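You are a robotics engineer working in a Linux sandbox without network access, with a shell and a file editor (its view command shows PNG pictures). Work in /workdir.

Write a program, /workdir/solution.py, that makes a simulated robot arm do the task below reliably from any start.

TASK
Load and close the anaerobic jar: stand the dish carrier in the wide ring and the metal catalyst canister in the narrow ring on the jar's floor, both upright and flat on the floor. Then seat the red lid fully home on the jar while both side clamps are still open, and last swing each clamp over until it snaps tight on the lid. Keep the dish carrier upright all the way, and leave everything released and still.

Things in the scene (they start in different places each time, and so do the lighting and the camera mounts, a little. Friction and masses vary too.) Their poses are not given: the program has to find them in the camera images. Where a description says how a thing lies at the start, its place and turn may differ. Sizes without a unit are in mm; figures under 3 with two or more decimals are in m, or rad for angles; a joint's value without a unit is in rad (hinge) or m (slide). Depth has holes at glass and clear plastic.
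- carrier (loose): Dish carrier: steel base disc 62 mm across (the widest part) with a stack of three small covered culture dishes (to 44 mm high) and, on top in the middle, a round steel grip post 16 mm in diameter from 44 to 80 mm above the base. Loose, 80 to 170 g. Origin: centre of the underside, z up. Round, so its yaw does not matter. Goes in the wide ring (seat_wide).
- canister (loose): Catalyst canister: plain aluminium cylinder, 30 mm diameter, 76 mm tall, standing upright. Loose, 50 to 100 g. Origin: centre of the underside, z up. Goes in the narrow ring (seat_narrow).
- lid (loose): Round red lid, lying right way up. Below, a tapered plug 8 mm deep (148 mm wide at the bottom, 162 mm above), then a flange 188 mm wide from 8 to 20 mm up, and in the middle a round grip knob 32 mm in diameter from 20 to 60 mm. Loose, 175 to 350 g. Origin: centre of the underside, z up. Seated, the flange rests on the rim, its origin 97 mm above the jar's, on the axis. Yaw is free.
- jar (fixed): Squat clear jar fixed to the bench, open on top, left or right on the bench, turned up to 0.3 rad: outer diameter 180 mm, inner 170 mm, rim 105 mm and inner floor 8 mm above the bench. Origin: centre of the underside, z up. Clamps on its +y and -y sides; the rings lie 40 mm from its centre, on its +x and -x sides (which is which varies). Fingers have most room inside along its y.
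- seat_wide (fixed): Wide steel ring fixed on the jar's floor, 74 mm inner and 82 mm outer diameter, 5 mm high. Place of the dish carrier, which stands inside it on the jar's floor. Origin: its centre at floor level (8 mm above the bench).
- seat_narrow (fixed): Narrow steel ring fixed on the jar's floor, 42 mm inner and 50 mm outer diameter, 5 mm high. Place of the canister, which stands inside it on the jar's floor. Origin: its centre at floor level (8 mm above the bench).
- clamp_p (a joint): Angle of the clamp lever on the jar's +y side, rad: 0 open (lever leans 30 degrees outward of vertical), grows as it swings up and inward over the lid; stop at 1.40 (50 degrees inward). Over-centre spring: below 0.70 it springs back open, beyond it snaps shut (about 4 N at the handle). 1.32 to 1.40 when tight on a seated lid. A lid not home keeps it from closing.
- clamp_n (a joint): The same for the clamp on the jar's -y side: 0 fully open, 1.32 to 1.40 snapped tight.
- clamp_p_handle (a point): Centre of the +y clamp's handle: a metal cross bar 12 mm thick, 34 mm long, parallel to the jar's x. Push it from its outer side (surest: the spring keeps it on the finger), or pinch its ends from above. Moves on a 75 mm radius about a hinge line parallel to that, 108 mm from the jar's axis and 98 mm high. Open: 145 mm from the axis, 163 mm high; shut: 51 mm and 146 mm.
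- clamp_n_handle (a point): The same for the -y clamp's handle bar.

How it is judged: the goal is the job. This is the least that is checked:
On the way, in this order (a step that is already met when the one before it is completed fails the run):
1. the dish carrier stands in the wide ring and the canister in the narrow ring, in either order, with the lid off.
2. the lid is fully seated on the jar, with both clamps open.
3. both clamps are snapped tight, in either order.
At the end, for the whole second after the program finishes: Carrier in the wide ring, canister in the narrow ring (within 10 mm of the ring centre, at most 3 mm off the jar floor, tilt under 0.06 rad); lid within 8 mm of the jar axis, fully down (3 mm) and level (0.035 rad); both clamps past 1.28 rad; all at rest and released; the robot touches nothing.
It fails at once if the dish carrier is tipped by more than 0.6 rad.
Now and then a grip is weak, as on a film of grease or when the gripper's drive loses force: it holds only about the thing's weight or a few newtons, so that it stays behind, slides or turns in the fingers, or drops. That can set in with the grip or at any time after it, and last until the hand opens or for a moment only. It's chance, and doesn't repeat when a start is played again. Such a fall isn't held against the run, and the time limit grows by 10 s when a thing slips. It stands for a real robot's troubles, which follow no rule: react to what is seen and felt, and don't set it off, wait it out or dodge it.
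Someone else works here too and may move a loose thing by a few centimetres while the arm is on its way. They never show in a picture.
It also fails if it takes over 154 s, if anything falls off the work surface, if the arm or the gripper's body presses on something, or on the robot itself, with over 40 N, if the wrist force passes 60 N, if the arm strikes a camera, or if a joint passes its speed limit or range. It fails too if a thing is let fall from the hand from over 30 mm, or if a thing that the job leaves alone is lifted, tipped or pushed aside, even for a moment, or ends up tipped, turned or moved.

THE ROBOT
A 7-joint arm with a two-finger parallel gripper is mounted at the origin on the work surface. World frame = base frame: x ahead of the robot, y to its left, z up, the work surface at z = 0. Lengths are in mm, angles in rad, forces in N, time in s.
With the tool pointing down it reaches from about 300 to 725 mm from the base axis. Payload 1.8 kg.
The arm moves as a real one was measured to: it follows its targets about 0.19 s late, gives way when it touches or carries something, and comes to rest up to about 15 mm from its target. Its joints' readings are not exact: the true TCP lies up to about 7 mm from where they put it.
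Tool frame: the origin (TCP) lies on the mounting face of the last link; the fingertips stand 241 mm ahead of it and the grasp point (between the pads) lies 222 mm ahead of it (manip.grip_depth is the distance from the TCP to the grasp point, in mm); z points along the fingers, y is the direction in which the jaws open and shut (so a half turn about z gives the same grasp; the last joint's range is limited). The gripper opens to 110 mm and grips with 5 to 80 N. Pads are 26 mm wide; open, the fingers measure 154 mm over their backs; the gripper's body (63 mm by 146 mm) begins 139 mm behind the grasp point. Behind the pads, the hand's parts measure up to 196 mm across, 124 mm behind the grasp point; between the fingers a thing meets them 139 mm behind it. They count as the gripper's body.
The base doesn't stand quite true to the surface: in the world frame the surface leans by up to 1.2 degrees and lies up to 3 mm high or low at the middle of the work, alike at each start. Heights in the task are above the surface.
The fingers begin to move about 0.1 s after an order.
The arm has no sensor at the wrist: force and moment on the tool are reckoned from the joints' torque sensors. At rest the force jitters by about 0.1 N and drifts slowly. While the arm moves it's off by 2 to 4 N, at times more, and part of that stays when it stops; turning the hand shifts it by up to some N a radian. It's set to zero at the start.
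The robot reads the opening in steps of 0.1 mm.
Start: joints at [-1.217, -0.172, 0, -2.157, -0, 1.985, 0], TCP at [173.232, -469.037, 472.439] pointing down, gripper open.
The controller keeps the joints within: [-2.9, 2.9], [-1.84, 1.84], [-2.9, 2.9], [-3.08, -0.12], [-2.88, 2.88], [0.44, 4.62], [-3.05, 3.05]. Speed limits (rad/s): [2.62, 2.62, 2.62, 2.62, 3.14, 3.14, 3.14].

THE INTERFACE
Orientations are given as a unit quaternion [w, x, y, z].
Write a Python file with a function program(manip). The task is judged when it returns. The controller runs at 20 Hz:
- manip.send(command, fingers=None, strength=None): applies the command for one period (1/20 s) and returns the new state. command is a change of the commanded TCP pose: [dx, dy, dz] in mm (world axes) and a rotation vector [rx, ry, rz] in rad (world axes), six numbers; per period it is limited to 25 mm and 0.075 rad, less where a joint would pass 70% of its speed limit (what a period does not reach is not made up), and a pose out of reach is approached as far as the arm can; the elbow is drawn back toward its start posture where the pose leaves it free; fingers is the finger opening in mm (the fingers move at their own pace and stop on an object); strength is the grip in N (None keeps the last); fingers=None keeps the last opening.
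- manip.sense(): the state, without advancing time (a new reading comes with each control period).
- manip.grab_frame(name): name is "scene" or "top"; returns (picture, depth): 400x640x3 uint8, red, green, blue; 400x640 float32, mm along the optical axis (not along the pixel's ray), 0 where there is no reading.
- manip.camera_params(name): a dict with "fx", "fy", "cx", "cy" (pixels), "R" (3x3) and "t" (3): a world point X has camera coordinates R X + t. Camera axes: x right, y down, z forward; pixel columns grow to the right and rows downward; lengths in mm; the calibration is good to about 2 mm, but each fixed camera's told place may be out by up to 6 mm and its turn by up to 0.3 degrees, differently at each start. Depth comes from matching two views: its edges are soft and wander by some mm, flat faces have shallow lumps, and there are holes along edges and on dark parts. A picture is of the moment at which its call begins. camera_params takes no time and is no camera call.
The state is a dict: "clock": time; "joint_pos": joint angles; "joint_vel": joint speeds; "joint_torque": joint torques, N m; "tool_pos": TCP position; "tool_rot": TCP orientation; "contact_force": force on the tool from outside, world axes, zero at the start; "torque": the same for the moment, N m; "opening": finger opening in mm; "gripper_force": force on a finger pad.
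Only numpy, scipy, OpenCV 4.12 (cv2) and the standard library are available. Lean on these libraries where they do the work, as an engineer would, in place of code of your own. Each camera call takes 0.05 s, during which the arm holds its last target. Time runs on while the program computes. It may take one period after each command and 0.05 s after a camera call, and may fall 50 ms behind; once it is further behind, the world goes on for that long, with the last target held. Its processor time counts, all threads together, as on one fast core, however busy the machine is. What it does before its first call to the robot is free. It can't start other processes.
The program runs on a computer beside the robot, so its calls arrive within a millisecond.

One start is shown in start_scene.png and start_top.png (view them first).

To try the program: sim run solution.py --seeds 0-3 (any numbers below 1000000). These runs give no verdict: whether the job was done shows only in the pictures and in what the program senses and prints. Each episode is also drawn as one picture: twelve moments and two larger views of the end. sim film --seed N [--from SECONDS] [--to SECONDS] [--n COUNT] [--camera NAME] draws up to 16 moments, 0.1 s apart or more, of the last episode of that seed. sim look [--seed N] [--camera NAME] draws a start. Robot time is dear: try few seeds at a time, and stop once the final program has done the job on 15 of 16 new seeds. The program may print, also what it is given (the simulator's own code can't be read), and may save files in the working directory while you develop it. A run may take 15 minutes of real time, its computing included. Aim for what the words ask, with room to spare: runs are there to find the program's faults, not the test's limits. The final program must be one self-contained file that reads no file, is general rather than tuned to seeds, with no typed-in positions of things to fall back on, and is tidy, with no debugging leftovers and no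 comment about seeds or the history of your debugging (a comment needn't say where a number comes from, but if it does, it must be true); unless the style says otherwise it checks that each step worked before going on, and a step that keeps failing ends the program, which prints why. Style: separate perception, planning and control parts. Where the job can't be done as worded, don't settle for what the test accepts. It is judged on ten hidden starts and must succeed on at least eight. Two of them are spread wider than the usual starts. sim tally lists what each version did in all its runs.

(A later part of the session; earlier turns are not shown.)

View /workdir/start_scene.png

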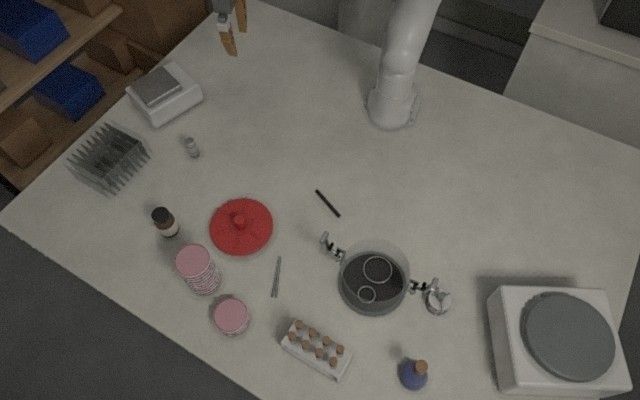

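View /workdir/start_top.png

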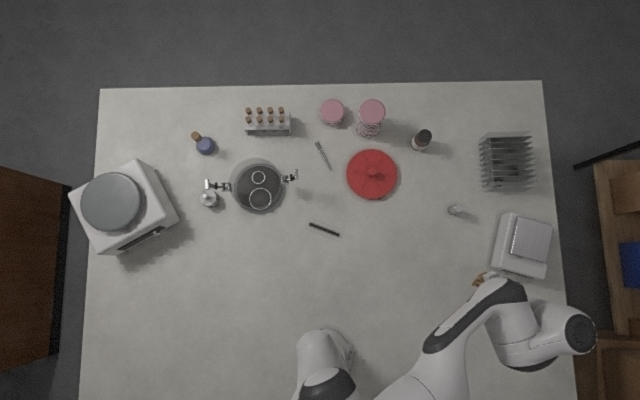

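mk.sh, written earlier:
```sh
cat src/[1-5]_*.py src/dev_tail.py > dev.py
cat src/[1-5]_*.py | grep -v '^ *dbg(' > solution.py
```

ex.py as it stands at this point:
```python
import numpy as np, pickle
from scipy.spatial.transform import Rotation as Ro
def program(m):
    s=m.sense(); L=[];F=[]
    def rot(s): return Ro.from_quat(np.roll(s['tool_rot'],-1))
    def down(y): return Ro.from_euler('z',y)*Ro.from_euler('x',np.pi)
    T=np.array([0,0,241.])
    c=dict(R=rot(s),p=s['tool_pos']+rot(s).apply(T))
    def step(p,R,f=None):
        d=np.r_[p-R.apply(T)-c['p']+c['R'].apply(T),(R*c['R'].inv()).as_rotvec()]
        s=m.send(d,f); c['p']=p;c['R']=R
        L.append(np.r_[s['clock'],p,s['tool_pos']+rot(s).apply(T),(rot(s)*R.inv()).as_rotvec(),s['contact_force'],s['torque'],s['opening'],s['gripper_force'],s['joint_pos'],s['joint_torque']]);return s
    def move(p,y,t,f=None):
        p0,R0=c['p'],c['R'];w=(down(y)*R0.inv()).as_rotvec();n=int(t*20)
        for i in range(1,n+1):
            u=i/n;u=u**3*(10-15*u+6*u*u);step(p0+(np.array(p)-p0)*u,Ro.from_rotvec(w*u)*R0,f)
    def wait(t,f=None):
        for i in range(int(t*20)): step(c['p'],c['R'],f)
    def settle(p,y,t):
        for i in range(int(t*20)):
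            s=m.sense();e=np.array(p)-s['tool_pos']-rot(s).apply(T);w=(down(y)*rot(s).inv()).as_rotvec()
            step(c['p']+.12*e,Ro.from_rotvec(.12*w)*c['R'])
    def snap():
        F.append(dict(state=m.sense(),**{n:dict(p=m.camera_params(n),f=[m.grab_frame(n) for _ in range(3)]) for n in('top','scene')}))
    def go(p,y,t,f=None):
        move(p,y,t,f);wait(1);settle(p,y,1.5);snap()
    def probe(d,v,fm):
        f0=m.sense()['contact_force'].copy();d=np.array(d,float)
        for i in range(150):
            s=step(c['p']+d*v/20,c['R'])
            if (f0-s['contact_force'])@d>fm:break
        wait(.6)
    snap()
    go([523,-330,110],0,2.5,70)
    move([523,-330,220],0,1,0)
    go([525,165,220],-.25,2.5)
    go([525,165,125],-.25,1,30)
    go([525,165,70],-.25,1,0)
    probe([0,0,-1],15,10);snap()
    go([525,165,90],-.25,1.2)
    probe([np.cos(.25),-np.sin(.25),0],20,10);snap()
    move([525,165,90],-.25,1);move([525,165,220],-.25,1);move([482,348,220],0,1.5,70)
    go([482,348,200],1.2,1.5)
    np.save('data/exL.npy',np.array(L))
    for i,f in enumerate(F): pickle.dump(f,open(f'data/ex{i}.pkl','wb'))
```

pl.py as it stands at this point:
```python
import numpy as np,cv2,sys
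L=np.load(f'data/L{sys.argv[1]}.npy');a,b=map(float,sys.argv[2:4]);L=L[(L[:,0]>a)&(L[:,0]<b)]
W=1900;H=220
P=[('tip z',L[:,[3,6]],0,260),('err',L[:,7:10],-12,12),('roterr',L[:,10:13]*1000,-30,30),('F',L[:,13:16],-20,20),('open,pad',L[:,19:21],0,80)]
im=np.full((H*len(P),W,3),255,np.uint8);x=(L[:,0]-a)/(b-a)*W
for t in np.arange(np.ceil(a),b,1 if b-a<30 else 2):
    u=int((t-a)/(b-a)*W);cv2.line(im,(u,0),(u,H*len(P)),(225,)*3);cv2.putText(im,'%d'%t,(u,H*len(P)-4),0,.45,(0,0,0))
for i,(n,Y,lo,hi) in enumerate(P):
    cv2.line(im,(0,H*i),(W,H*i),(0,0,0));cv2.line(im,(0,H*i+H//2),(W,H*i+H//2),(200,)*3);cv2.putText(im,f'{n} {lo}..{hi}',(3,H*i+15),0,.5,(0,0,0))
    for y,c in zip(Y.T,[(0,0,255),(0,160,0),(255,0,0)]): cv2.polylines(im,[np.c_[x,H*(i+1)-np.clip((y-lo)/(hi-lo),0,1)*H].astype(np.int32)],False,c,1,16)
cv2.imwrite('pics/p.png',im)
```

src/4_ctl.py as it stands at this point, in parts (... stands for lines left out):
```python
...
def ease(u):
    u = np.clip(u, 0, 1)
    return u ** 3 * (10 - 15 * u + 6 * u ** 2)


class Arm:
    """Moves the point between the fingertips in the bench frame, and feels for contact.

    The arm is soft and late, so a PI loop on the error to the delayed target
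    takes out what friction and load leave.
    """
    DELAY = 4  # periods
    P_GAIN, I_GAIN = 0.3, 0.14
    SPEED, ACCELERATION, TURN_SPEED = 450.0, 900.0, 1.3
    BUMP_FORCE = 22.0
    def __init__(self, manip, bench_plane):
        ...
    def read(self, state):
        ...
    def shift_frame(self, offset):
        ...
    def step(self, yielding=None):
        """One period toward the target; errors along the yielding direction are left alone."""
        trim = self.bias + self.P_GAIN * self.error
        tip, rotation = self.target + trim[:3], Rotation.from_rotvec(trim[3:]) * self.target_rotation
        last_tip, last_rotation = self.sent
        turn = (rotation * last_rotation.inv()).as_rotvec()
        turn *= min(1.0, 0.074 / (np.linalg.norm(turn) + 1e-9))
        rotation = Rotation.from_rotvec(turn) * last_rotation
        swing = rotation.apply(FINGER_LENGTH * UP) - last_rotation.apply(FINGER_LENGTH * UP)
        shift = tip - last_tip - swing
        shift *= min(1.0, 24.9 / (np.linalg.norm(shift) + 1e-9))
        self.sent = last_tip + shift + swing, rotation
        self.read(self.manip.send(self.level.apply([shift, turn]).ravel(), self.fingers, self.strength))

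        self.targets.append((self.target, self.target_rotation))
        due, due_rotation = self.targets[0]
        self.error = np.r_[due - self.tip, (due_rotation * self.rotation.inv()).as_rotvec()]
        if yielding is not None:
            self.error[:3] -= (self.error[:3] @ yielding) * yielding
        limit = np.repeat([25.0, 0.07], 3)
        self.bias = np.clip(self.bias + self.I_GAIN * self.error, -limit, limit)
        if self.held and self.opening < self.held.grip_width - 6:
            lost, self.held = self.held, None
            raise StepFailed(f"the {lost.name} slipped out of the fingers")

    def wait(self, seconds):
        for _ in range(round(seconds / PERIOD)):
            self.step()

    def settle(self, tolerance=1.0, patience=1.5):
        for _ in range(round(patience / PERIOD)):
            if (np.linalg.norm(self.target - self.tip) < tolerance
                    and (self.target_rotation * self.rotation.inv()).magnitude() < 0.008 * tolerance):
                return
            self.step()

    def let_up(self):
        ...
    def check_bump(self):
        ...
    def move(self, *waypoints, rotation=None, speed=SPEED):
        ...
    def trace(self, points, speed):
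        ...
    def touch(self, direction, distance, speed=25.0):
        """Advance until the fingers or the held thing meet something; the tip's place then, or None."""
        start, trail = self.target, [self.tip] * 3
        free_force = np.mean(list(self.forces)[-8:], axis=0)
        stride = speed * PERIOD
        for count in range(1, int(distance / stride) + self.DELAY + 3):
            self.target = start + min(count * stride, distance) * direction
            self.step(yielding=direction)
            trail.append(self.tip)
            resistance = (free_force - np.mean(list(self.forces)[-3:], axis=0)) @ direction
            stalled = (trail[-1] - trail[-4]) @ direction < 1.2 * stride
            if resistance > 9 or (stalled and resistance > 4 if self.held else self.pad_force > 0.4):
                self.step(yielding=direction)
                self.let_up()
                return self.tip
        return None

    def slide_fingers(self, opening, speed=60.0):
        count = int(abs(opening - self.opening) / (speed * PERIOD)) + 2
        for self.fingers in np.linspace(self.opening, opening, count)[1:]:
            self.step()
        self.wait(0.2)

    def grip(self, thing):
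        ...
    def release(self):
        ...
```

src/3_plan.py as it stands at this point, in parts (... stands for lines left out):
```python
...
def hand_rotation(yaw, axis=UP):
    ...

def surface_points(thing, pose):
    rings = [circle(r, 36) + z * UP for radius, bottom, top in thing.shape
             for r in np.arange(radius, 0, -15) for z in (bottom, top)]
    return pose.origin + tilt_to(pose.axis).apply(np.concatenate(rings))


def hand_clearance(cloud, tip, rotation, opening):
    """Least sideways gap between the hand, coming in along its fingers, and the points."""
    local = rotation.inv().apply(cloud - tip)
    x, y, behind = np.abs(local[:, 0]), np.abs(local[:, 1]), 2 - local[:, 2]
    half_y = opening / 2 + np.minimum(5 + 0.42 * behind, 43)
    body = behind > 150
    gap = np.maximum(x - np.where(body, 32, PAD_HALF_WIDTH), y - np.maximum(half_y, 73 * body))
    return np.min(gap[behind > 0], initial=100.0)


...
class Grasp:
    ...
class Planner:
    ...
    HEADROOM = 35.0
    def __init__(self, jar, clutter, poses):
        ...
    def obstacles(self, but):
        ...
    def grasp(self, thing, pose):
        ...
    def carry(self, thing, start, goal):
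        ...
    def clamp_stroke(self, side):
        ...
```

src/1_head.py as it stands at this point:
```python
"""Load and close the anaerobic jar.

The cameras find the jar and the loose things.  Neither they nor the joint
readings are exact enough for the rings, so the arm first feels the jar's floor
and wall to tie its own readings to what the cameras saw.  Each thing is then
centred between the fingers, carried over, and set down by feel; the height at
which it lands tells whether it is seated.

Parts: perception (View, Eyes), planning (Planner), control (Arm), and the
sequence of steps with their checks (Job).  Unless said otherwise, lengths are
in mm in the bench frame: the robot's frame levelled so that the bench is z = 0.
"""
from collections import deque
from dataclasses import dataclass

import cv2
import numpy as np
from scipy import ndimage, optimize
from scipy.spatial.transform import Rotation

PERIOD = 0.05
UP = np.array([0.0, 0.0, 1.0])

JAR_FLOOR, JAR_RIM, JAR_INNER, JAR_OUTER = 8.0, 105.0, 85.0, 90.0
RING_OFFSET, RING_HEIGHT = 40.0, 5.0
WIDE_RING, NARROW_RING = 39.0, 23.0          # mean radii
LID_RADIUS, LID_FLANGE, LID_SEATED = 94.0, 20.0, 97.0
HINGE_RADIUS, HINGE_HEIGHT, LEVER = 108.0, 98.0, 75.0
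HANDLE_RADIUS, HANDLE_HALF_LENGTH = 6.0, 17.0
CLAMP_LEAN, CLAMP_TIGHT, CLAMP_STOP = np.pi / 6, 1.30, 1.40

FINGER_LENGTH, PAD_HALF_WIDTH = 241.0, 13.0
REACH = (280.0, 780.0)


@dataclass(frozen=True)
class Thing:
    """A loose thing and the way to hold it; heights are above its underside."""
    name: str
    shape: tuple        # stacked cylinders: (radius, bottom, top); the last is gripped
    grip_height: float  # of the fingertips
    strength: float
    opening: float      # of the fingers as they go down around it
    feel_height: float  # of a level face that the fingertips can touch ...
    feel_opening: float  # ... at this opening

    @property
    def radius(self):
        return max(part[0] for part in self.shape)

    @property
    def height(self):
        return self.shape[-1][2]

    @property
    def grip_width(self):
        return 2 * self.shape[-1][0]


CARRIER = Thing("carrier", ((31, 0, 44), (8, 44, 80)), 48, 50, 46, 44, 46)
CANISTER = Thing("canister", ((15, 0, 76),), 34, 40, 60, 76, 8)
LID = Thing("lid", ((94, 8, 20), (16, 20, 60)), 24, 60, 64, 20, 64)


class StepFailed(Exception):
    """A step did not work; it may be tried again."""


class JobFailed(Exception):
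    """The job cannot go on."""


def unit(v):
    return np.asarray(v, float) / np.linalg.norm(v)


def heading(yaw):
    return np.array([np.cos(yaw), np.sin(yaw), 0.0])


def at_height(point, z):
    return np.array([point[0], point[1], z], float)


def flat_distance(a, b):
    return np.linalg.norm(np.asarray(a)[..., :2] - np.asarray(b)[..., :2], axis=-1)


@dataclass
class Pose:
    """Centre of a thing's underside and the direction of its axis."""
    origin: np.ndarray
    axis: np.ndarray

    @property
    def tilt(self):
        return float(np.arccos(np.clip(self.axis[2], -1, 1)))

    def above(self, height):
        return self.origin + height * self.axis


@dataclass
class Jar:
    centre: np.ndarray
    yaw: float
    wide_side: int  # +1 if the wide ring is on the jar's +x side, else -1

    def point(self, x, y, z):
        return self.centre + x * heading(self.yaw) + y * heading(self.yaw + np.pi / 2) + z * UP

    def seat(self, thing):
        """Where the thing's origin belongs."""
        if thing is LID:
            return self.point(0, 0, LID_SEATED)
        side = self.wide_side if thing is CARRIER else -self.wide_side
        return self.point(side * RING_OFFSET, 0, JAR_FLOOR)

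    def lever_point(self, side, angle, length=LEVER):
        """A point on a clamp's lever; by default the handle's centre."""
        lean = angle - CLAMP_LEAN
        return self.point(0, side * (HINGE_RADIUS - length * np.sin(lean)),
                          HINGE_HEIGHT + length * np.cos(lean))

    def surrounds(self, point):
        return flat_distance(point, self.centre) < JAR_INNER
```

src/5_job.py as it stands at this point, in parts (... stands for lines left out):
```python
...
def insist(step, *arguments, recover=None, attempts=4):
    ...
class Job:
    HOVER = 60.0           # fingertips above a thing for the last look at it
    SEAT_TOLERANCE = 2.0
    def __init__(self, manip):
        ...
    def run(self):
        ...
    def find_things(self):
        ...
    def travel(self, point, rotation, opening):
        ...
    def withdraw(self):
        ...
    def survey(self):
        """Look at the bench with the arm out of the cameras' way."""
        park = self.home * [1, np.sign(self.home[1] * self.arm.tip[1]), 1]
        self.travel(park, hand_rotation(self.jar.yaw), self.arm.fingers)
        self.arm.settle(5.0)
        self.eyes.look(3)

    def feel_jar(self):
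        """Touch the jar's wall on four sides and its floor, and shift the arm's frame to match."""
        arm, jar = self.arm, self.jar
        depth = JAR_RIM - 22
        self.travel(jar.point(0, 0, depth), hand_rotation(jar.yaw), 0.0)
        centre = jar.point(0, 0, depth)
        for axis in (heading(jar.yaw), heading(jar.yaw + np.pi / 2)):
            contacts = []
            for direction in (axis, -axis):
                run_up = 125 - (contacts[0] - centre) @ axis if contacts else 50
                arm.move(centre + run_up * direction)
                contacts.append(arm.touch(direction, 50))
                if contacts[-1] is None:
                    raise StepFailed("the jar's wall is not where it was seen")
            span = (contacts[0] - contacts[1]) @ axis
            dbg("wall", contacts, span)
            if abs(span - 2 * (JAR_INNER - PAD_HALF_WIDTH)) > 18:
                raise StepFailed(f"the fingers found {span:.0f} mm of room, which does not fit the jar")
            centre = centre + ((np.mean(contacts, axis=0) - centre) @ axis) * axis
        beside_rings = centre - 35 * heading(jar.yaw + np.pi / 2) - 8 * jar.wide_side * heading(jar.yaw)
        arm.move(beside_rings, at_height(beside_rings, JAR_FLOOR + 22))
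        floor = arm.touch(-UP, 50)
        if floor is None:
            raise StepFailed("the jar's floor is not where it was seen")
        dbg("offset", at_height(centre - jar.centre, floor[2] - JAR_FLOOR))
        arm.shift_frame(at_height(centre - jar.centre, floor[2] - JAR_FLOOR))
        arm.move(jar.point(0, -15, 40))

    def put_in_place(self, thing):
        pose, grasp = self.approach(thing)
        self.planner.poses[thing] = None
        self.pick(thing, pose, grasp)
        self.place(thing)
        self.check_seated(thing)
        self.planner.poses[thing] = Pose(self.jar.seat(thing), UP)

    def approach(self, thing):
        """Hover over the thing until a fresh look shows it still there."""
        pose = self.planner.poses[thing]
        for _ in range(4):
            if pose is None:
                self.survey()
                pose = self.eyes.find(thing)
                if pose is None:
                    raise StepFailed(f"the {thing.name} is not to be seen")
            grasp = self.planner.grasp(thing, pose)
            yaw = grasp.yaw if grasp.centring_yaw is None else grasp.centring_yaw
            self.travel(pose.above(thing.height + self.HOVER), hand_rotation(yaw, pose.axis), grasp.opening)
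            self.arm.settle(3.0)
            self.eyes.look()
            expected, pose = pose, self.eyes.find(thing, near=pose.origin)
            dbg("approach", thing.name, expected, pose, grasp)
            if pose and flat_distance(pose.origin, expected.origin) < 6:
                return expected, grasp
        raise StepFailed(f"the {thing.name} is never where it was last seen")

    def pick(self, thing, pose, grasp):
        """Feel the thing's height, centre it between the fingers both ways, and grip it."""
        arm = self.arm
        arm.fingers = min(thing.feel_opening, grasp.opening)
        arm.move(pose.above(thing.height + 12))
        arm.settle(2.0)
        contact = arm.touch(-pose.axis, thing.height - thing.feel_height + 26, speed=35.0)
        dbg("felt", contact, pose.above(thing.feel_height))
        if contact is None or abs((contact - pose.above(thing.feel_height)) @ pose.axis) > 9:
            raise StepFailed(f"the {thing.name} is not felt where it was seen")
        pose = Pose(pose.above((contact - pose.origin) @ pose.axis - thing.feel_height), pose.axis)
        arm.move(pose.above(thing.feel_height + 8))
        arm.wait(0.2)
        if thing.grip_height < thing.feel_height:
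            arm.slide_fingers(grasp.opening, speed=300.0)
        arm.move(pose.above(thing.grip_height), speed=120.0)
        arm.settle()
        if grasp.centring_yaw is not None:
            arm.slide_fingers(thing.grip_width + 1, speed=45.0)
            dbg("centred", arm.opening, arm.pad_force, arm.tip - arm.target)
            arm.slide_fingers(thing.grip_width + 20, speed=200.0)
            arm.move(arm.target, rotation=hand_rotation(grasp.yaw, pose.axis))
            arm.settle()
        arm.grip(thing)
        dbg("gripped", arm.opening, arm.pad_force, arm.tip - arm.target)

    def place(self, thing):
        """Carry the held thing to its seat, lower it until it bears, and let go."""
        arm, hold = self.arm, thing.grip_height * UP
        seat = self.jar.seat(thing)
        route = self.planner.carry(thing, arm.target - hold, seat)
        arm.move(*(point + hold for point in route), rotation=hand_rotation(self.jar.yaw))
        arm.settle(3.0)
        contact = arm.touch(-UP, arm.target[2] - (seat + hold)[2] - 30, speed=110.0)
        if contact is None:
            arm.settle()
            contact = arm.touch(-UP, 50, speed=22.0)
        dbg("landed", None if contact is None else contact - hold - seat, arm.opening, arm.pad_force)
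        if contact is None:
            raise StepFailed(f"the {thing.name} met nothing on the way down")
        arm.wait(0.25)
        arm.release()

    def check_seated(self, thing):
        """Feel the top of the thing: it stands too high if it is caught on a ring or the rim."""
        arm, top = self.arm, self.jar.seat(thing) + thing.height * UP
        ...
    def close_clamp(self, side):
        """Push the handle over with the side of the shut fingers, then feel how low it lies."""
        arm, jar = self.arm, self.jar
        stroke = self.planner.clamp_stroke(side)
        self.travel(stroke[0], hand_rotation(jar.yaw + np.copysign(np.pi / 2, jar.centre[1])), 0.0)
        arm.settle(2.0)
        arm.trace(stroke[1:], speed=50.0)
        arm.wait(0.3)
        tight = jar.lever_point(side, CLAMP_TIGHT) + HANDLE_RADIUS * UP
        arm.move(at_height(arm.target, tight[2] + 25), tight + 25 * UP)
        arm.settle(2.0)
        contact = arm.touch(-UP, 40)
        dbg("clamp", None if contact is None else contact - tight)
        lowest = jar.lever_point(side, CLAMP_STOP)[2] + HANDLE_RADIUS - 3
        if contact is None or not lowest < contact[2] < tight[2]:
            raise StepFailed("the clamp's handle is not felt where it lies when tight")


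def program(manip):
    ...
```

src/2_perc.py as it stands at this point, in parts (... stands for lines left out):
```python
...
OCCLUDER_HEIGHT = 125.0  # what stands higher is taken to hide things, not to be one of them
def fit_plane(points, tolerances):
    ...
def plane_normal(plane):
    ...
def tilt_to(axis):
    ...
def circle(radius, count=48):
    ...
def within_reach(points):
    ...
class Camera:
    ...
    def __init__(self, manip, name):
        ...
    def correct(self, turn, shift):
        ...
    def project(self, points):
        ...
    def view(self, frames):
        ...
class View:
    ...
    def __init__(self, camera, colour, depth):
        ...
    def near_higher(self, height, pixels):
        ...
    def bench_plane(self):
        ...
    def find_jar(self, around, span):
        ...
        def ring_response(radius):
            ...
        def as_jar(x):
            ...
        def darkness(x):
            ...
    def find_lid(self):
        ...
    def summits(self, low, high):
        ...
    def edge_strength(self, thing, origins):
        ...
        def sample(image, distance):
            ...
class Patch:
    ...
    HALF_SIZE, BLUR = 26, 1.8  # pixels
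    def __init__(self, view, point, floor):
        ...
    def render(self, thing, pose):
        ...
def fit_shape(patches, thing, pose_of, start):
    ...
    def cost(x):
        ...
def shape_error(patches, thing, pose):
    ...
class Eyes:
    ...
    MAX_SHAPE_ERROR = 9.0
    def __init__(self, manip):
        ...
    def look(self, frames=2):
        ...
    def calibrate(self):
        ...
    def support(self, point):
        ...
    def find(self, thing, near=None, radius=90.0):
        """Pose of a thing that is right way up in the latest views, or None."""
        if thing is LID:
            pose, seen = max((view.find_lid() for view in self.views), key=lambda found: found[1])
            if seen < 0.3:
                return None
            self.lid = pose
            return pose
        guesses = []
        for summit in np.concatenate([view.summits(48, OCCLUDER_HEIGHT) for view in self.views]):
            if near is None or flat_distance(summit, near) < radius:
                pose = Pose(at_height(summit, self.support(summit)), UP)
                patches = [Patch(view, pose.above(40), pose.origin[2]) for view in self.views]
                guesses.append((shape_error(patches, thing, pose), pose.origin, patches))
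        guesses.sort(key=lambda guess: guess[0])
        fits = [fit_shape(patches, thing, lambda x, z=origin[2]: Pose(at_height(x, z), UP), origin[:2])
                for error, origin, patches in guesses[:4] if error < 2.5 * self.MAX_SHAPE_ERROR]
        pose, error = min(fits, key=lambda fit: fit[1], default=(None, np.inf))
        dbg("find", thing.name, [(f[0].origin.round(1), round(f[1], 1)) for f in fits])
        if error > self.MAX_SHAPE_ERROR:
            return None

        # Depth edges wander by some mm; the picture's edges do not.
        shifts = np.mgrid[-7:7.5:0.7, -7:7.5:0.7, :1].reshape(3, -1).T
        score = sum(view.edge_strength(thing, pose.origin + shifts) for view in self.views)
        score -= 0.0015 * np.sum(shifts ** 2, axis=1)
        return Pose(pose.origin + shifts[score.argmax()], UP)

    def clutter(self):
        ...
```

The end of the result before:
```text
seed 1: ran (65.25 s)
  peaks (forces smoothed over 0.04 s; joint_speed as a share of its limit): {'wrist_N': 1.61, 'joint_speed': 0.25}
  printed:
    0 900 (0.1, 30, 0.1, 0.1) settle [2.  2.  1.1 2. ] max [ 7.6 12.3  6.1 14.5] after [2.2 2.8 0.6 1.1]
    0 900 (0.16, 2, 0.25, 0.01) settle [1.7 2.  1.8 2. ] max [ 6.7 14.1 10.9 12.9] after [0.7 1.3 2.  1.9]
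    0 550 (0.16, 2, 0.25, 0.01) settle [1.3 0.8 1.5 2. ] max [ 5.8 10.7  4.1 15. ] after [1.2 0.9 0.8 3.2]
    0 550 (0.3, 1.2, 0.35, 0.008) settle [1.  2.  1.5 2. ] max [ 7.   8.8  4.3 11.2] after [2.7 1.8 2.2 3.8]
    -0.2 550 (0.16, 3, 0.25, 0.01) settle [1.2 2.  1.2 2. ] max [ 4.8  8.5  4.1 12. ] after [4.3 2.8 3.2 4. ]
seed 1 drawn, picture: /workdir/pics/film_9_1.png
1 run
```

```bash
cd /workdir; cat > id.py <<'E'
import numpy as np,cv2
from scipy.spatial.transform import Rotation as Ro
from scipy import optimize as opt
np.set_printoptions(precision=2,suppress=True,linewidth=200)
DH=[(0,333,0),(0,0,-1),(0,316,1),(82.5,0,1),(-82.5,384,-1),(0,0,1),(88,0,1)]
def jac(q):
    R=np.eye(3);p=np.zeros(3);Z=[];P=[]
    for (a,d,al),t in zip(DH,q):
        p=p+R[:,0]*a;R=R@Ro.from_euler('XZ',[al*np.pi/2,t]).as_matrix();p=p+R[:,2]*d;Z.append(R[:,2]);P.append(p)
    tip=p+R[:,2]*(107+241);Z=np.array(Z)
    return np.c_[np.cross(Z,tip-np.array(P)),Z].T,tip,R
L=np.load('data/exL.npy');q=L[:,18:25]
K=[jac(a) for a in q];J=np.array([k[0] for k in K]);print(np.abs(np.array([k[1] for k in K])-L[:,4:7]).max())
e=-np.c_[L[:,4:7]-L[:,1:4],L[:,7:10]]
dq=np.einsum('nij,nj->ni',np.linalg.pinv(J),e);qc=q+dq
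qd=np.r_[np.repeat(qc[:1],4,0),qc[:-4]]*.7+np.r_[np.repeat(qc[:1],3,0),qc[:-3]]*.3
E=qd-q;v=np.gradient(qd,axis=0)*20
im=np.full((7*180,1900,3),255,np.uint8);x=np.arange(len(L))/len(L)*1900
for j in range(7):
    cv2.line(im,(0,180*j+90),(1900,180*j+90),(200,)*3)
    for y,c in((E[:,j]*5000,(0,0,255)),(np.tanh(v[:,j]/.1)*60,(255,0,0))):
        cv2.polylines(im,[np.c_[x,180*j+90-np.clip(y,-90,90)].astype(np.int32)],False,c,1,16)
cv2.imwrite('pics/p.png',im)
free=np.convolve(L[:,17]>0,np.ones(21),'same')==0
acc=np.gradient(v,axis=0)*20
for j in range(7):
  best=[]
  for w in(.0005,.001,.002,.004,.008,.016):
    s=0;S=[]
    for d in np.diff(qd[:,j],prepend=qd[0,j]):
        s+= (np.sign(d)-s)*(1-np.exp(-abs(d)/w));S.append(s)
    A=np.c_[S,v[:,j],acc[:,j],np.ones(len(S))][free];c=np.linalg.lstsq(A,E[free,j],rcond=None)[0]
    best.append(((A@c-E[free,j]).std()*1000,w,c*1000))
  print(j,E[free,j].std()*1000,min(best,key=lambda b:b[0]))
E
python3 id.py
```

View /workdir/pics/p.png

```text
1.0516032489249483e-12
0 6.132028300074655 (np.float64(4.7020305447681805), 0.008, array([  2.46, -46.23,   9.44,  -4.  ]))
1 16.358275711608062 (np.float64(10.079488778066874), 0.008, array([  9.83,  58.78, -12.31,  -6.44]))
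2 5.7287229094218 (np.float64(4.815751447549165), 0.016, array([  3.48, -50.76,  -9.69,   7.55]))
3 21.087773809269493 (np.float64(11.588085608701535), 0.016, array([ 14.57,  49.14, -14.64,  -0.98]))
4 12.33961578965655 (np.float64(4.535982099210117), 0.016, array([ 19.76, -74.35,  -9.84,  -5.26]))
5 19.170433100354444 (np.float64(6.7158692655668535), 0.016, array([21.54,  0.39, -1.48, -3.08]))
6 15.772672864457455 (np.float64(7.283334217416116), 0.016, array([18.49, -1.28, -4.85,  2.65]))
```

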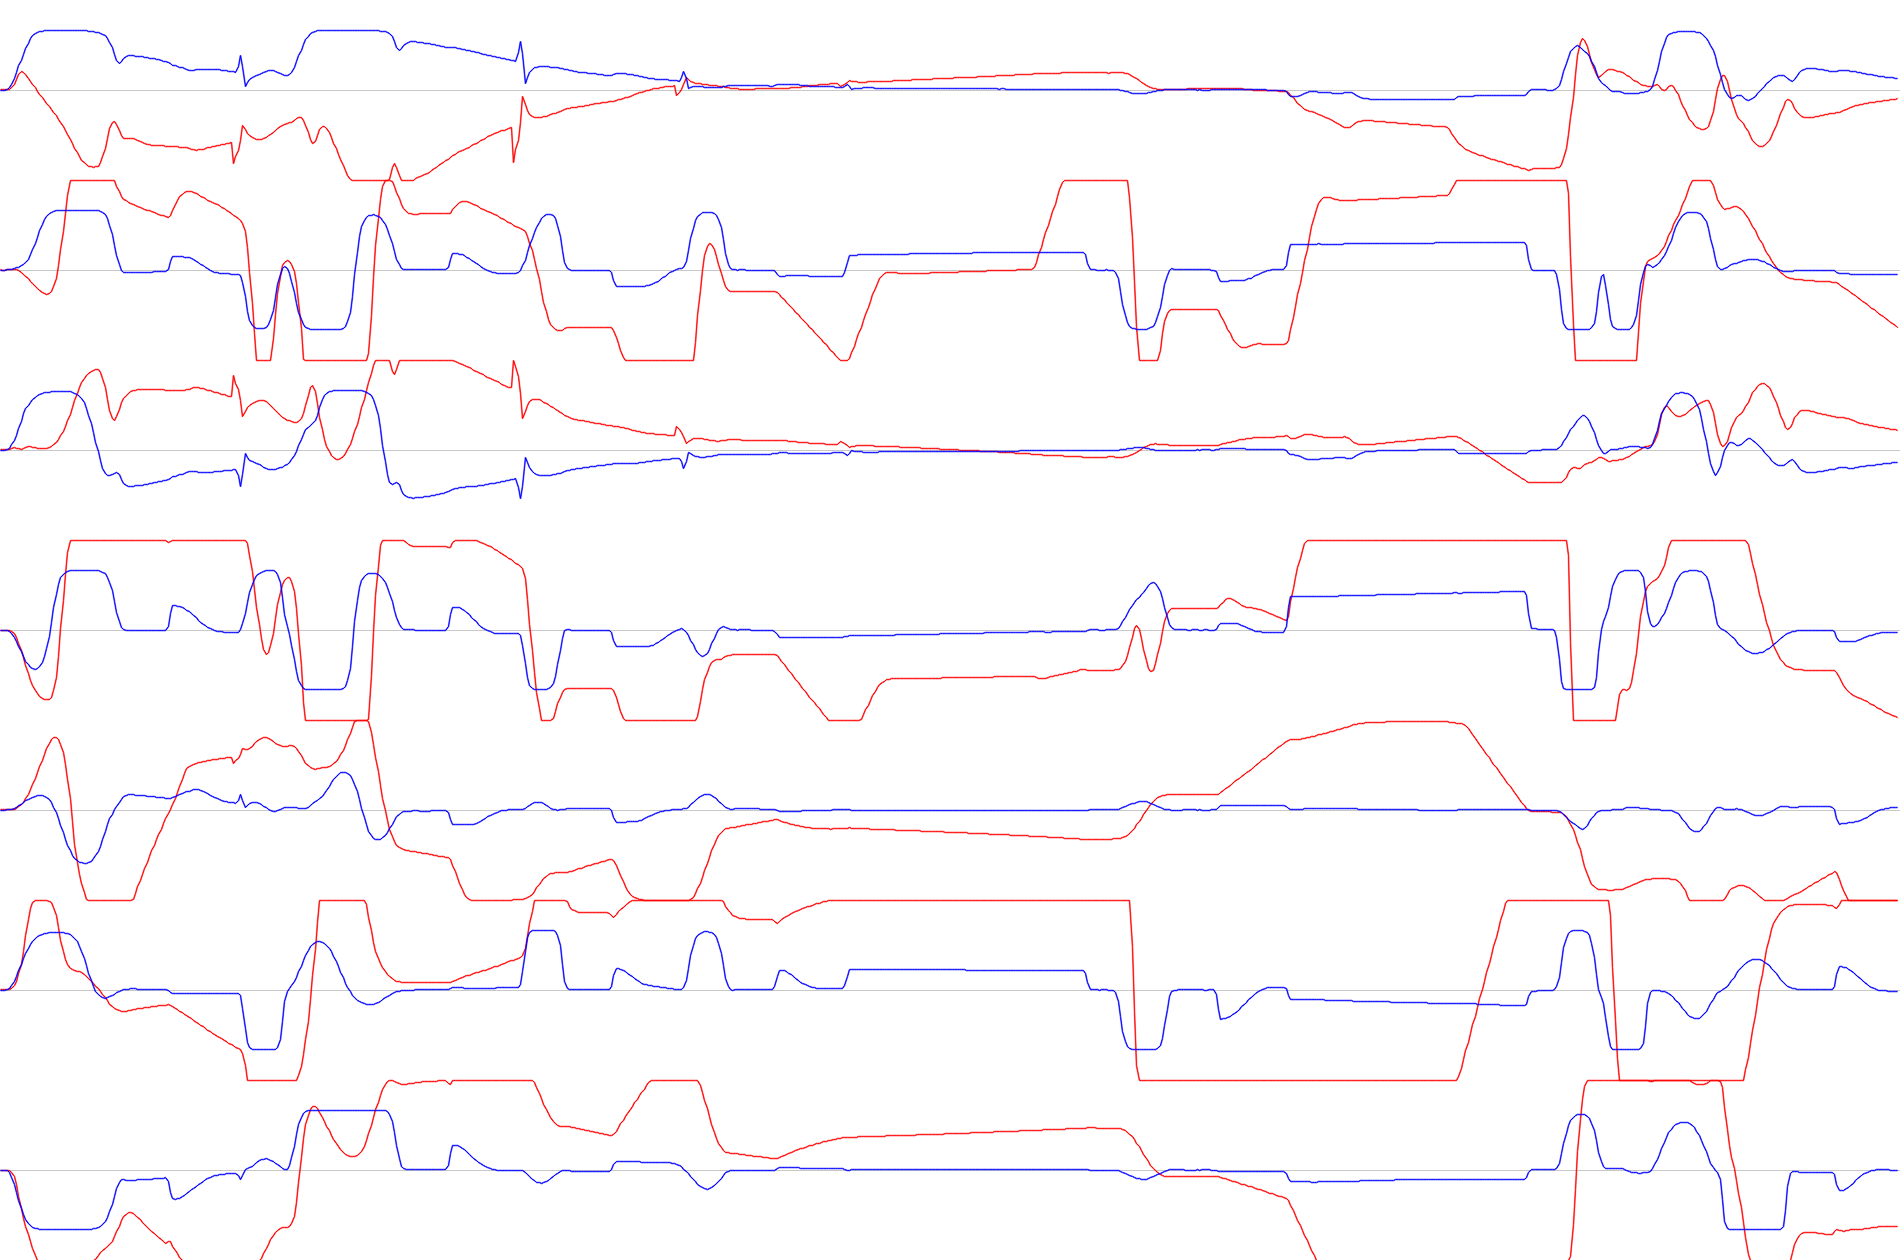

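```bash
cd /workdir; cat > ed.py <<'E'
class F:
    def __init__(s,n): s.n='src/'+n; s.t=open(s.n).read()
    def r(s,a,b):
        assert s.t.count(a)==1,(s.t.count(a),a); s.t=s.t.replace(a,b); return s
    def cut(s,a,b,new):
        i=s.t.index(a);j=s.t.index(b,i) if b else len(s.t); s.t=s.t[:i]+new+s.t[j:]; return s
    def w(s): open(s.n,'w').write(s.t)
E
python3 - <<'E'
from ed import F
f=F('4_ctl.py')
f.r("so a PI loop on the error to the delayed target\n    takes","so an integrator on the error to the delayed\n    target takes")
f.r("    P_GAIN, I_GAIN = 0.3, 0.14\n","    GAIN = np.repeat([0.16, 0.22], 3)\n    ERROR_LIMIT = np.repeat([2.5, 0.01], 3)\n    BIAS_LIMIT = np.repeat([25.0, 0.07], 3)\n")
f.r("450.0, 900.0","450.0, 650.0")
f.cut("        trim = ","        last_tip","        tip, rotation = self.target + self.bias[:3], Rotation.from_rotvec(self.bias[3:]) * self.target_rotation\n")
f.cut("        limit = np","        if self.held and","""        self.bias += self.GAIN * np.clip(self.error, -self.ERROR_LIMIT, self.ERROR_LIMIT)
        self.bias = np.clip(self.bias, -self.BIAS_LIMIT, self.BIAS_LIMIT)
""")
f.r("tolerance=1.0, patience=1.5","tolerance=2.5, patience=1.0")
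f.r("""            if resistance > 9 or (stalled and resistance > 4 if self.held else self.pad_force > 0.4):""","""            if resistance > 9 or stalled and (resistance > 4 if self.held else self.pad_force > 0.5):""")
f.w()
f=F('3_plan.py')
f.r("def hand_clearance",'''def finger_thickness(behind_tip):
    return np.minimum(3.5 + 0.46 * behind_tip, 43)


def jar_axis_from(contacts, rim):
    """Centre of the jar from the places where the shut fingers met its rim, and the worst misfit.

    The contacts are fingertip positions along the jar's own axes.
    """
    def misfit(x):
        corner_x = np.abs(contacts[:, 0] - x[0]) + PAD_HALF_WIDTH
        corner_y = np.abs(contacts[:, 1] - x[1]) + finger_thickness(rim - contacts[:, 2])
        return np.hypot(corner_x, corner_y) - JAR_INNER

    fit = optimize.least_squares(misfit, contacts[:, :2].mean(axis=0))
    return fit.x, np.abs(fit.fun).max()


def hand_clearance''')
f.r("np.minimum(5 + 0.42 * behind, 43)","finger_thickness(behind)").w()
f=F('1_head.py').r("    def seat(self",'''    def local(self, points):
        return Rotation.from_euler("z", -self.yaw).apply(points - self.centre)

    def seat(self''').w()
f=F('5_job.py')
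f.cut("        depth = JAR_RIM - 22","    def put_in_place",'''        centre = jar.point(0, 0, JAR_RIM - 24)
        self.travel(centre, hand_rotation(jar.yaw), 0.0)
        contacts = []
        for axis in (heading(jar.yaw), heading(jar.yaw + np.pi / 2)):
            for sign in (1, -1):
                free_way = 42 if sign > 0 else (contacts[-1] - centre) @ axis - 116
                arm.move(centre + free_way * axis)
                contacts.append(arm.touch(sign * axis, 60, speed=30.0))
                if contacts[-1] is None:
                    raise StepFailed("the jar's wall is not where it was seen")
            centre = centre + ((np.mean(contacts[-2:], axis=0) - centre) @ axis) * axis
        beside_rings = centre - jar.centre + jar.point(-8 * jar.wide_side, -32, 0)
        arm.move(beside_rings, at_height(beside_rings, JAR_FLOOR + 25))
        floor = arm.touch(-UP, 50)
        if floor is None:
            raise StepFailed("the jar's floor is not where it was seen")
        rise = floor[2] - JAR_FLOOR
        middle, misfit = jar_axis_from(jar.local(np.array(contacts)), JAR_RIM + rise)
        dbg("offset", middle, rise.round(1), misfit.round(1), jar.local(floor)[:2] - middle)
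        if misfit > 2.5:
            raise StepFailed(f"the touches miss the jar's shape by {misfit:.1f} mm")
        arm.shift_frame(jar.point(*middle, rise) - jar.centre)

''')
f.r("""        self.pick(thing, pose, grasp)
        self.place(thing)
""","""        self.place(thing, self.pick(thing, pose, grasp))
""")
f.cut("    def pick(","        dbg(\"landed\"",'''    def pick(self, thing, pose, grasp):
        """Feel the thing's height, centre it between the fingers both ways, and grip it.

        Returns where its origin then lies from the fingertips, along the hand's axes.
        """
        arm = self.arm
        arm.fingers = min(thing.feel_opening, grasp.opening)
        arm.move(pose.above(thing.height + 14))
        contact = arm.touch(-pose.axis, thing.height - thing.feel_height + 30, speed=35.0)
        dbg("felt", None if contact is None else contact - pose.above(thing.feel_height))
        if contact is None or abs((contact - pose.above(thing.feel_height)) @ pose.axis) > 9:
            raise StepFailed(f"the {thing.name} is not felt where it was seen")
        pose = Pose(pose.above((contact - pose.origin) @ pose.axis - thing.feel_height), pose.axis)
        if thing.grip_height < thing.feel_height:
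            arm.move(pose.above(thing.feel_height + 10))
            arm.wait(0.2)
            arm.slide_fingers(grasp.opening, speed=300.0)
        arm.move(pose.above(thing.grip_height), speed=120.0)
        arm.settle()
        origin = pose.origin
        if grasp.centring_yaw is not None:
            arm.slide_fingers(thing.grip_width + 0.5, speed=45.0)
            origin = arm.midway(origin)
            dbg("centred", arm.opening, round(arm.pad_force, 1), arm.tip - arm.target)
            arm.slide_fingers(thing.grip_width + 20, speed=200.0)
            arm.move(arm.target, rotation=hand_rotation(grasp.yaw, pose.axis))
        arm.grip(thing)
        dbg("gripped", arm.opening, round(arm.pad_force), arm.tip - arm.midway(origin))
        return arm.rotation.inv().apply(arm.midway(origin) - arm.tip)

    def place(self, thing, in_hand):
        """Carry the held thing to its seat, lower it until it bears, and let go."""
        arm, seat, rotation = self.arm, self.jar.seat(thing), hand_rotation(self.jar.yaw)
        hold = -rotation.apply(in_hand)
        route = self.planner.carry(thing, arm.target - hold, seat)
        arm.move(*(point + hold for point in route), rotation=rotation)
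        arm.settle(5.0)
        contact = arm.touch(-UP, arm.target[2] - (seat + hold)[2] - 28, speed=100.0)
        if contact is None:
            contact = arm.touch(-UP, 50, speed=22.0)
''')
f.r("arm.opening, arm.pad_force)\n        if contact","arm.opening, round(arm.pad_force))\n        if contact")
f.t=f.t.replace("settle(2.0)","settle()").replace("arm.settle(3.0)","arm.settle(5.0)")
f.w()
F('4_ctl.py').r("    def slide_fingers",'''    def midway(self, point):
        """Where closing fingers bring a point: onto the plane midway between the pads."""
        jaws = self.rotation.apply([0, 1, 0])
        return point + ((self.tip - point) @ jaws) * jaws

    def slide_fingers''').w()
F('2_perc.py').r("for f in fits])","for f in sorted(fits, key=lambda f: f[1])[::2]])").w()
E
sh mk.sh; time sim run dev.py --seeds 2-5
```

```text
seed 2: ran (106.38 s, 0.43 s of it while the program computed)
  peaks (forces smoothed over 0.04 s; joint_speed as a share of its limit): {'wrist_N': 7.03, 'joint_speed': 0.58}; upsets: ['carrier was moved 19 mm at 41.1 s']
  printed:
    key 26505
    1.0 find carrier [(([ 506. , -407.8,    0. ]), 4.7), (([577.6, 433.7,   0. ]), 15.9)]
    1.1 find canister [(([575.3, 433. ,   0. ]), 7.3), (([ 509.4, -402. ,    0. ]), 13.0)]
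    16.3 offset [ 4.8 -3.3] 3.5 1.1 [ 10.6 -32.7]
    20.4 find canister [(([574.9, 429.9,   0. ]), 7.5)]
    20.4 approach canister Pose(origin=([576. , 431.6,   0. ])) Pose(origin=([576.3, 431.3,   0. ])) Grasp(yaw=-0.2429735798585878, opening=60, centring_yaw=1.3278227469363086)
    22.0 felt [-0.   0.6 -0.6]
    25.0 centred 30.654 0.0 [ 0.1 -0.5 -0.3]
    28.1 gripped 27.378 40 [-2.1  0.5 32.7]
    34.5 landed [0.6 1.2 0.1] 27.378 40
    37.8 top [-4.   1.7  0.3]
    42.2 find carrier [(([ 525.4, -417.8,    0. ]), 4.5)]
    42.2 approach carrier Pose(origin=([ 508.1, -407.8,    0. ])) Pose(origin=([ 524. , -418.5,    0. ])) Grasp(yaw=-0.2429735798585878, opening=46, centring_yaw=1.3278227469363086)
    44.3 find carrier [(([ 526. , -417.3,    0. ]), 4.6)]
    44.3 approach carrier Pose(origin=([ 524. , -418.5,    0. ])) Pose(origin=([ 523.9, -418. ,    0. ])) Grasp(yaw=-0.2429735798585878, opening=46, centring_yaw=1.3278227469363086)
    46.8 felt [ 0.5 -0.6  1.9]
    48.9 centred 16.614 0.1 [-0.  -0.2  0.8]
    52.0 gripped 12.636 50 [ 0.7 -0.5 49.2]
    60.3 landed [ 1.8 -0.1  0.1] 12.636 50
    63.5 top [-0.6 -0.3  0.1]
    67.3 approach lid Pose(origin=([600.3, -52.1,   0. ])) Pose(origin=([600.4, -51.8,   0. ])) Grasp(yaw=-0.2429735798585878, opening=64, centring_yaw=1.3278227469363086)
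    70.0 felt [2.7 0.8 0.5]
    72.1 centred 32.643 0.2 [ 0.7 -0.1  1.1]
    75.2 gripped 28.899 60 [-0.4 -0.  25.2]
    81.8 landed [ 1.3  0.8 -0.2] 28.899 60
    85.0 top [-2.5  0.6 -0.1]
    94.4 clamp [-1.  -1.9 -4. ]
    103.3 clamp [ 0.1 -0.6 -3.8]
    The jar is loaded, closed and clamped.
    105.1 end
seed 3: ran (105.82 s, 0.42 s of it while the program computed)
  peaks (forces smoothed over 0.04 s; joint_speed as a share of its limit): {'wrist_N': 8.68, 'joint_speed': 0.53}; upsets: ['carrier was moved 25 mm at 41.4 s']
  printed:
    key 202804
    1.0 find carrier [(([508.7, 360.8,   0. ]), 3.5), (([ 534.2, -369.5,    0. ]), 14.1)]
    1.1 find canister [(([ 538.3, -366.9,    0. ]), 5.0), (([510.8, 361.5,   0. ]), 14.3)]
    15.7 offset [ 3.3 -1. ] -0.4 0.5 [-11.  -35.4]
    19.8 find canister [(([ 540.3, -365.5,    0. ]), 3.6)]
    19.8 approach canister Pose(origin=([ 538.3, -366.9,    0. ])) Pose(origin=([ 536.8, -369. ,    0. ])) Grasp(yaw=0.05318488320365179, opening=60, centring_yaw=1.6239812099985484)
    21.4 felt [ 2.1  0.2 -0.3]
    25.2 centred 30.654 0.0 [ 0.9 -0.6 -0.5]
    28.3 gripped 27.378 40 [-1.  -0.3 33.8]
    35.8 landed [ 0.8 -0.4  0.3] 27.378 40
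    39.1 top [-1.7 -0.2  0.5]
    43.0 find carrier [(([497.4, 380.8,   0. ]), 4.7)]
    43.0 approach carrier Pose(origin=([508., 358.,   0.])) Pose(origin=([498.1, 378. ,   0. ])) Grasp(yaw=0.05318488320365179, opening=46, centring_yaw=1.6239812099985484)
    45.1 find carrier [(([496.4, 381. ,   0. ]), 4.2)]
    45.1 approach carrier Pose(origin=([498.1, 378. ,   0. ])) Pose(origin=([495.7, 381. ,   0. ])) Grasp(yaw=0.05318488320365179, opening=46, centring_yaw=1.6239812099985484)
    47.6 felt [1.3 0.  1.3]
    49.6 centred 16.614 0.1 [1.  0.4 0.9]
    52.7 gripped 12.636 50 [-1.4 -0.3 48.7]
    60.0 landed [1.  1.7 0.5] 12.636 50
    63.2 top [-3.   1.5  0.1]
    67.1 approach lid Pose(origin=([605.8, 152.9,   0. ])) Pose(origin=([605.5, 153. ,   0. ])) Grasp(yaw=0.05318488320365179, opening=64, centring_yaw=1.6239812099985484)
    69.8 felt [2.3 1.1 0.5]
    71.9 centred 32.643 0.2 [ 0.4 -0.   0.7]
    75.0 gripped 29.016000000000002 60 [-1.2 -0.2 23.5]
    81.4 landed [ 1.  -0.3  0.8] 29.016000000000002 60
    84.6 top [-1.2 -0.6  0.1]
    93.7 clamp [ 1.7 -0.7 -3.4]
    102.7 clamp [-0.8  1.1 -4.2]
    The jar is loaded, closed and clamped.
    104.5 end
seed 4: ran (104.88 s, 0.38 s of it while the program computed)
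  peaks (forces smoothed over 0.04 s; joint_speed as a share of its limit): {'wrist_N': 8.11, 'joint_speed': 0.63}
  printed:
    key 194748
    1.0 find carrier [(([594.5, 389.4,   0. ]), 5.0), (([ 462.8, -441.2,    0. ]), 14.1)]
    1.1 find canister [(([ 464.6, -435.5,    0. ]), 6.2), (([594. , 387.6,   0. ]), 13.9)]
    16.2 offset [9.6 0.2] 2.8 0.2 [ 11.2 -32.6]
    20.6 find canister [(([ 465.6, -436.1,    0. ]), 4.4)]
    20.6 approach canister Pose(origin=([ 463.2, -434.8,    0. ])) Pose(origin=([ 464.9, -434.7,    0. ])) Grasp(yaw=-0.2500135719295753, opening=60, centring_yaw=1.3207827548653213)
    22.1 felt [ 3.   1.3 -0. ]
    25.9 centred 30.654 0.0 [ 0.9 -1.1 -0.7]
    29.0 gripped 27.378 40 [-1.5  0.1 33.7]
    36.8 landed [ 1.2 -0.5  0.3] 27.378 40
    40.0 top [-3.   0.1  0.6]
    43.9 find carrier [(([594. , 389.4,   0. ]), 5.2)]
    43.9 approach carrier Pose(origin=([594.5, 389.4,   0. ])) Pose(origin=([594.7, 389.4,   0. ])) Grasp(yaw=-0.2500135719295753, opening=46, centring_yaw=1.3207827548653213)
    46.4 felt [0.9 0.9 0.7]
    48.3 centred 16.614 0.1 [0.8 0.3 0.6]
    51.4 gripped 12.636 50 [-2.7  0.4 49.1]
    59.1 landed [ 0.7 -0.   0.6] 12.636 50
    62.3 top [-3.7  0.2  0.2]
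    66.1 approach lid Pose(origin=([ 566.6, -223.6,    0. ])) Pose(origin=([ 568.5, -223.3,    0. ])) Grasp(yaw=-0.2500135719295753, opening=64, centring_yaw=1.3207827548653213)
    68.8 felt [ 2.5 -0.   0.1]
    71.0 centred 32.643 0.1 [-0.4 -0.2  0.2]
    74.1 gripped 29.016000000000002 60 [ 0.1 -0.2 23.4]
    81.0 landed [ 1.   0.1 -0.4] 29.016000000000002 60
    84.2 top [-1.7  0.4  0. ]
    93.1 clamp [-3.  -1.9 -3.8]
    101.7 clamp [ 0.3 -0.7 -4. ]
    The jar is loaded, closed and clamped.
    103.6 end
seed 5: ran (125.24 s, 1.24 s of it while the program computed)
  peaks (forces smoothed over 0.04 s; joint_speed as a share of its limit): {'wrist_N': 8.03, 'joint_speed': 0.45}
  printed:
    key 149728
    1.1 find carrier [(([ 414.1, -314.4,    0. ]), 6.4), (([580.6, 384.4,   0. ]), 15.5)]
    1.1 find canister [(([577. , 383.4,   0. ]), 4.6), (([ 417.1, -312.9,    0. ]), 14.8)]
    15.5 offset [ 3.6 -2. ] -0.1 0.6 [ -7.  -32.5]
    20.0 find canister [(([577.1, 383.6,   0. ]), 5.6)]
    20.0 approach canister Pose(origin=([579.1, 382.7,   0. ])) Pose(origin=([579.9, 383.6,   0. ])) Grasp(yaw=-0.12827777289851572, opening=60, centring_yaw=1.442518553896381)
    21.6 felt [0.  0.5 0.7]
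    25.0 centred 30.654 0.0 [ 2.5  2.  -0.5]
    28.1 gripped 27.378 40 [-4.2  0.5 33.6]
    36.2 landed [ 1.8 -0.3  0.4] 27.378 40
    39.8 top [-3.4  0.1  0.5]
    43.0 find carrier [(([ 413., -315.,    0.]), 10.4)]
    43.0 approach carrier Pose(origin=([ 415.5, -313. ,    0. ])) None Grasp(yaw=0.6571203904989326, opening=36, centring_yaw=None)
    46.9 find carrier [(([ 413.7, -312.9,    0. ]), 7.3), (([ 415.4, -109. ,    8. ]), 15.8)]
    49.4 find carrier [(([ 411.4, -311.6,    0. ]), 13.6)]
    49.4 approach carrier Pose(origin=([ 415.1, -313.6,    0. ])) None Grasp(yaw=0.6571203904989326, opening=36, centring_yaw=None)
    53.1 find carrier [(([ 412.5, -313.8,    0. ]), 8.7), (([ 410.7, -108.9,    8. ]), 16.5)]
    55.6 find carrier [(([ 412.5, -314. ,    0. ]), 11.5)]
    55.6 approach carrier Pose(origin=([ 411.1, -314.5,    0. ])) None Grasp(yaw=0.6571203904989326, opening=36, centring_yaw=None)
    59.3 find carrier [(([ 413.1, -315.7,    0. ]), 6.5), (([ 412.7, -107.9,    8. ]), 15.7)]
    61.8 find carrier [(([ 413.1, -310. ,    0. ]), 9.9)]
    61.8 approach carrier Pose(origin=([ 411.7, -315. ,    0. ])) None Grasp(yaw=0.6571203904989326, opening=36, centring_yaw=None)
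    put_in_place, attempt 1: the carrier is never where it was last seen
    63.6 find carrier [(([ 414.4, -312.5,    0. ]), 11.9)]
    63.6 approach carrier Pose(origin=([ 415.5, -313. ,    0. ])) None Grasp(yaw=0.6571203904989326, opening=36, centring_yaw=None)
    67.4 find carrier [(([ 412.3, -314.5,    0. ]), 6.2), (([ 410.5, -108.9,    8. ]), 16.2)]
    69.9 find carrier [(([ 413.3, -311.2,    0. ]), 11.9)]
    69.9 approach carrier Pose(origin=([ 415.1, -313.8,    0. ])) None Grasp(yaw=0.6571203904989326, opening=36, centring_yaw=None)
    73.6 find carrier [(([ 413.3, -313.8,    0. ]), 7.2), (([ 412.7, -107.9,    8. ]), 15.9)]
    76.1 find carrier [(([ 413.7, -314. ,    0. ]), 11.7)]
    76.1 approach carrier Pose(origin=([ 415.4, -313.8,    0. ])) None Grasp(yaw=0.6571203904989326, opening=36, centring_yaw=None)
    79.8 find carrier [(([ 413.1, -314.3,    0. ]), 7.6), (([ 412.9, -108.1,    8. ]), 15.5)]
    82.3 find carrier [(([ 413.4, -313. ,    0. ]), 10.0)]
    82.3 approach carrier Pose(origin=([ 414.5, -314.3,    0. ])) None Grasp(yaw=0.6571203904989326, opening=36, centring_yaw=None)
    put_in_place, attempt 2: the carrier is never where it was last seen
    84.1 find carrier [(([ 413. , -312.2,    0. ]), 10.1)]
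    84.1 approach carrier Pose(origin=([ 415.5, -313. ,    0. ])) None Grasp(yaw=0.6571203904989326, opening=36, centring_yaw=None)
    87.9 find carrier [(([ 412.8, -314.7,    0. ]), 7.0), (([ 410.6, -105.3,    8. ]), 15.8)]
    90.5 find carrier [(([ 415.3, -314.4,    0. ]), 10.9)]
    90.5 approach carrier Pose(origin=([ 414.9, -314. ,    0. ])) None Grasp(yaw=0.6571203904989326, opening=36, centring_yaw=None)
    94.1 find carrier [(([ 414.3, -312.8,    0. ]), 8.0), (([ 413. , -110.9,    8. ]), 15.8)]
    96.6 find carrier [(([ 413.3, -312.3,    0. ]), 10.5)]
    96.6 approach carrier Pose(origin=([ 415. , -314.2,    0. ])) None Grasp(yaw=0.6571203904989326, opening=36, centring_yaw=None)
    100.3 find carrier [(([ 413.6, -314.5,    0. ]), 5.7), (([ 411.7, -108.2,    8. ]), 16.5)]
    102.8 find carrier [(([ 413. , -311.6,    0. ]), 10.0)]
    102.8 approach carrier Pose(origin=([ 411.5, -315.2,    0. ])) None Grasp(yaw=0.6571203904989326, opening=36, centring_yaw=None)
    put_in_place, attempt 3: the carrier is never where it was last seen
    104.6 find carrier [(([ 410.8, -313.6,    0. ]), 10.2)]
    104.6 approach carrier Pose(origin=([ 415.5, -313. ,    0. ])) None Grasp(yaw=0.6571203904989326, opening=36, centring_yaw=None)
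    108.3 find carrier [(([ 413. , -314.5,    0. ]), 6.8), (([ 415.7, -108.9,    8. ]), 14.8)]
    110.8 find carrier [(([ 413.7, -311.2,    0. ]), 10.9)]
    110.8 approach carrier Pose(origin=([ 415.1, -313.8,    0. ])) None Grasp(yaw=0.6571203904989326, opening=36, centring_yaw=None)
    114.5 find carrier [(([ 413.8, -314.3,    0. ]), 6.9), (([ 412.3, -105.3,    8. ]), 16.7)]
    117.0 find carrier [(([ 412.6, -312.9,    0. ]), 10.6)]
    117.0 approach carrier Pose(origin=([ 415.2, -313.6,    0. ])) None Grasp(yaw=0.6571203904989326, opening=36, centring_yaw=None)
    120.7 find carrier [(([ 413.6, -314.4,    0. ]), 6.0), (([ 415.8, -108.9,    8. ]), 15.5)]
    123.2 find carrier [(([ 411.8, -309.7,    0. ]), 12.3)]
    123.2 approach carrier Pose(origin=([ 411.5, -315.1,    0. ])) None Grasp(yaw=0.6571203904989326, opening=36, centring_yaw=None)
    put_in_place, attempt 4: the carrier is never where it was last seen
    Stopped: put_in_place failed 4 times, last because the carrier is never where it was last seen
    123.9 end
seed 2 drawn, picture: /workdir/pics/film_13_2.png
seed 3 drawn, picture: /workdir/pics/film_13_3.png
seed 4 drawn, picture: /workdir/pics/film_13_4.png
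seed 5 drawn, picture: /workdir/pics/film_13_5.png
4 run

real	2m28.220s
user	0m0.032s
sys	0m0.001s
```

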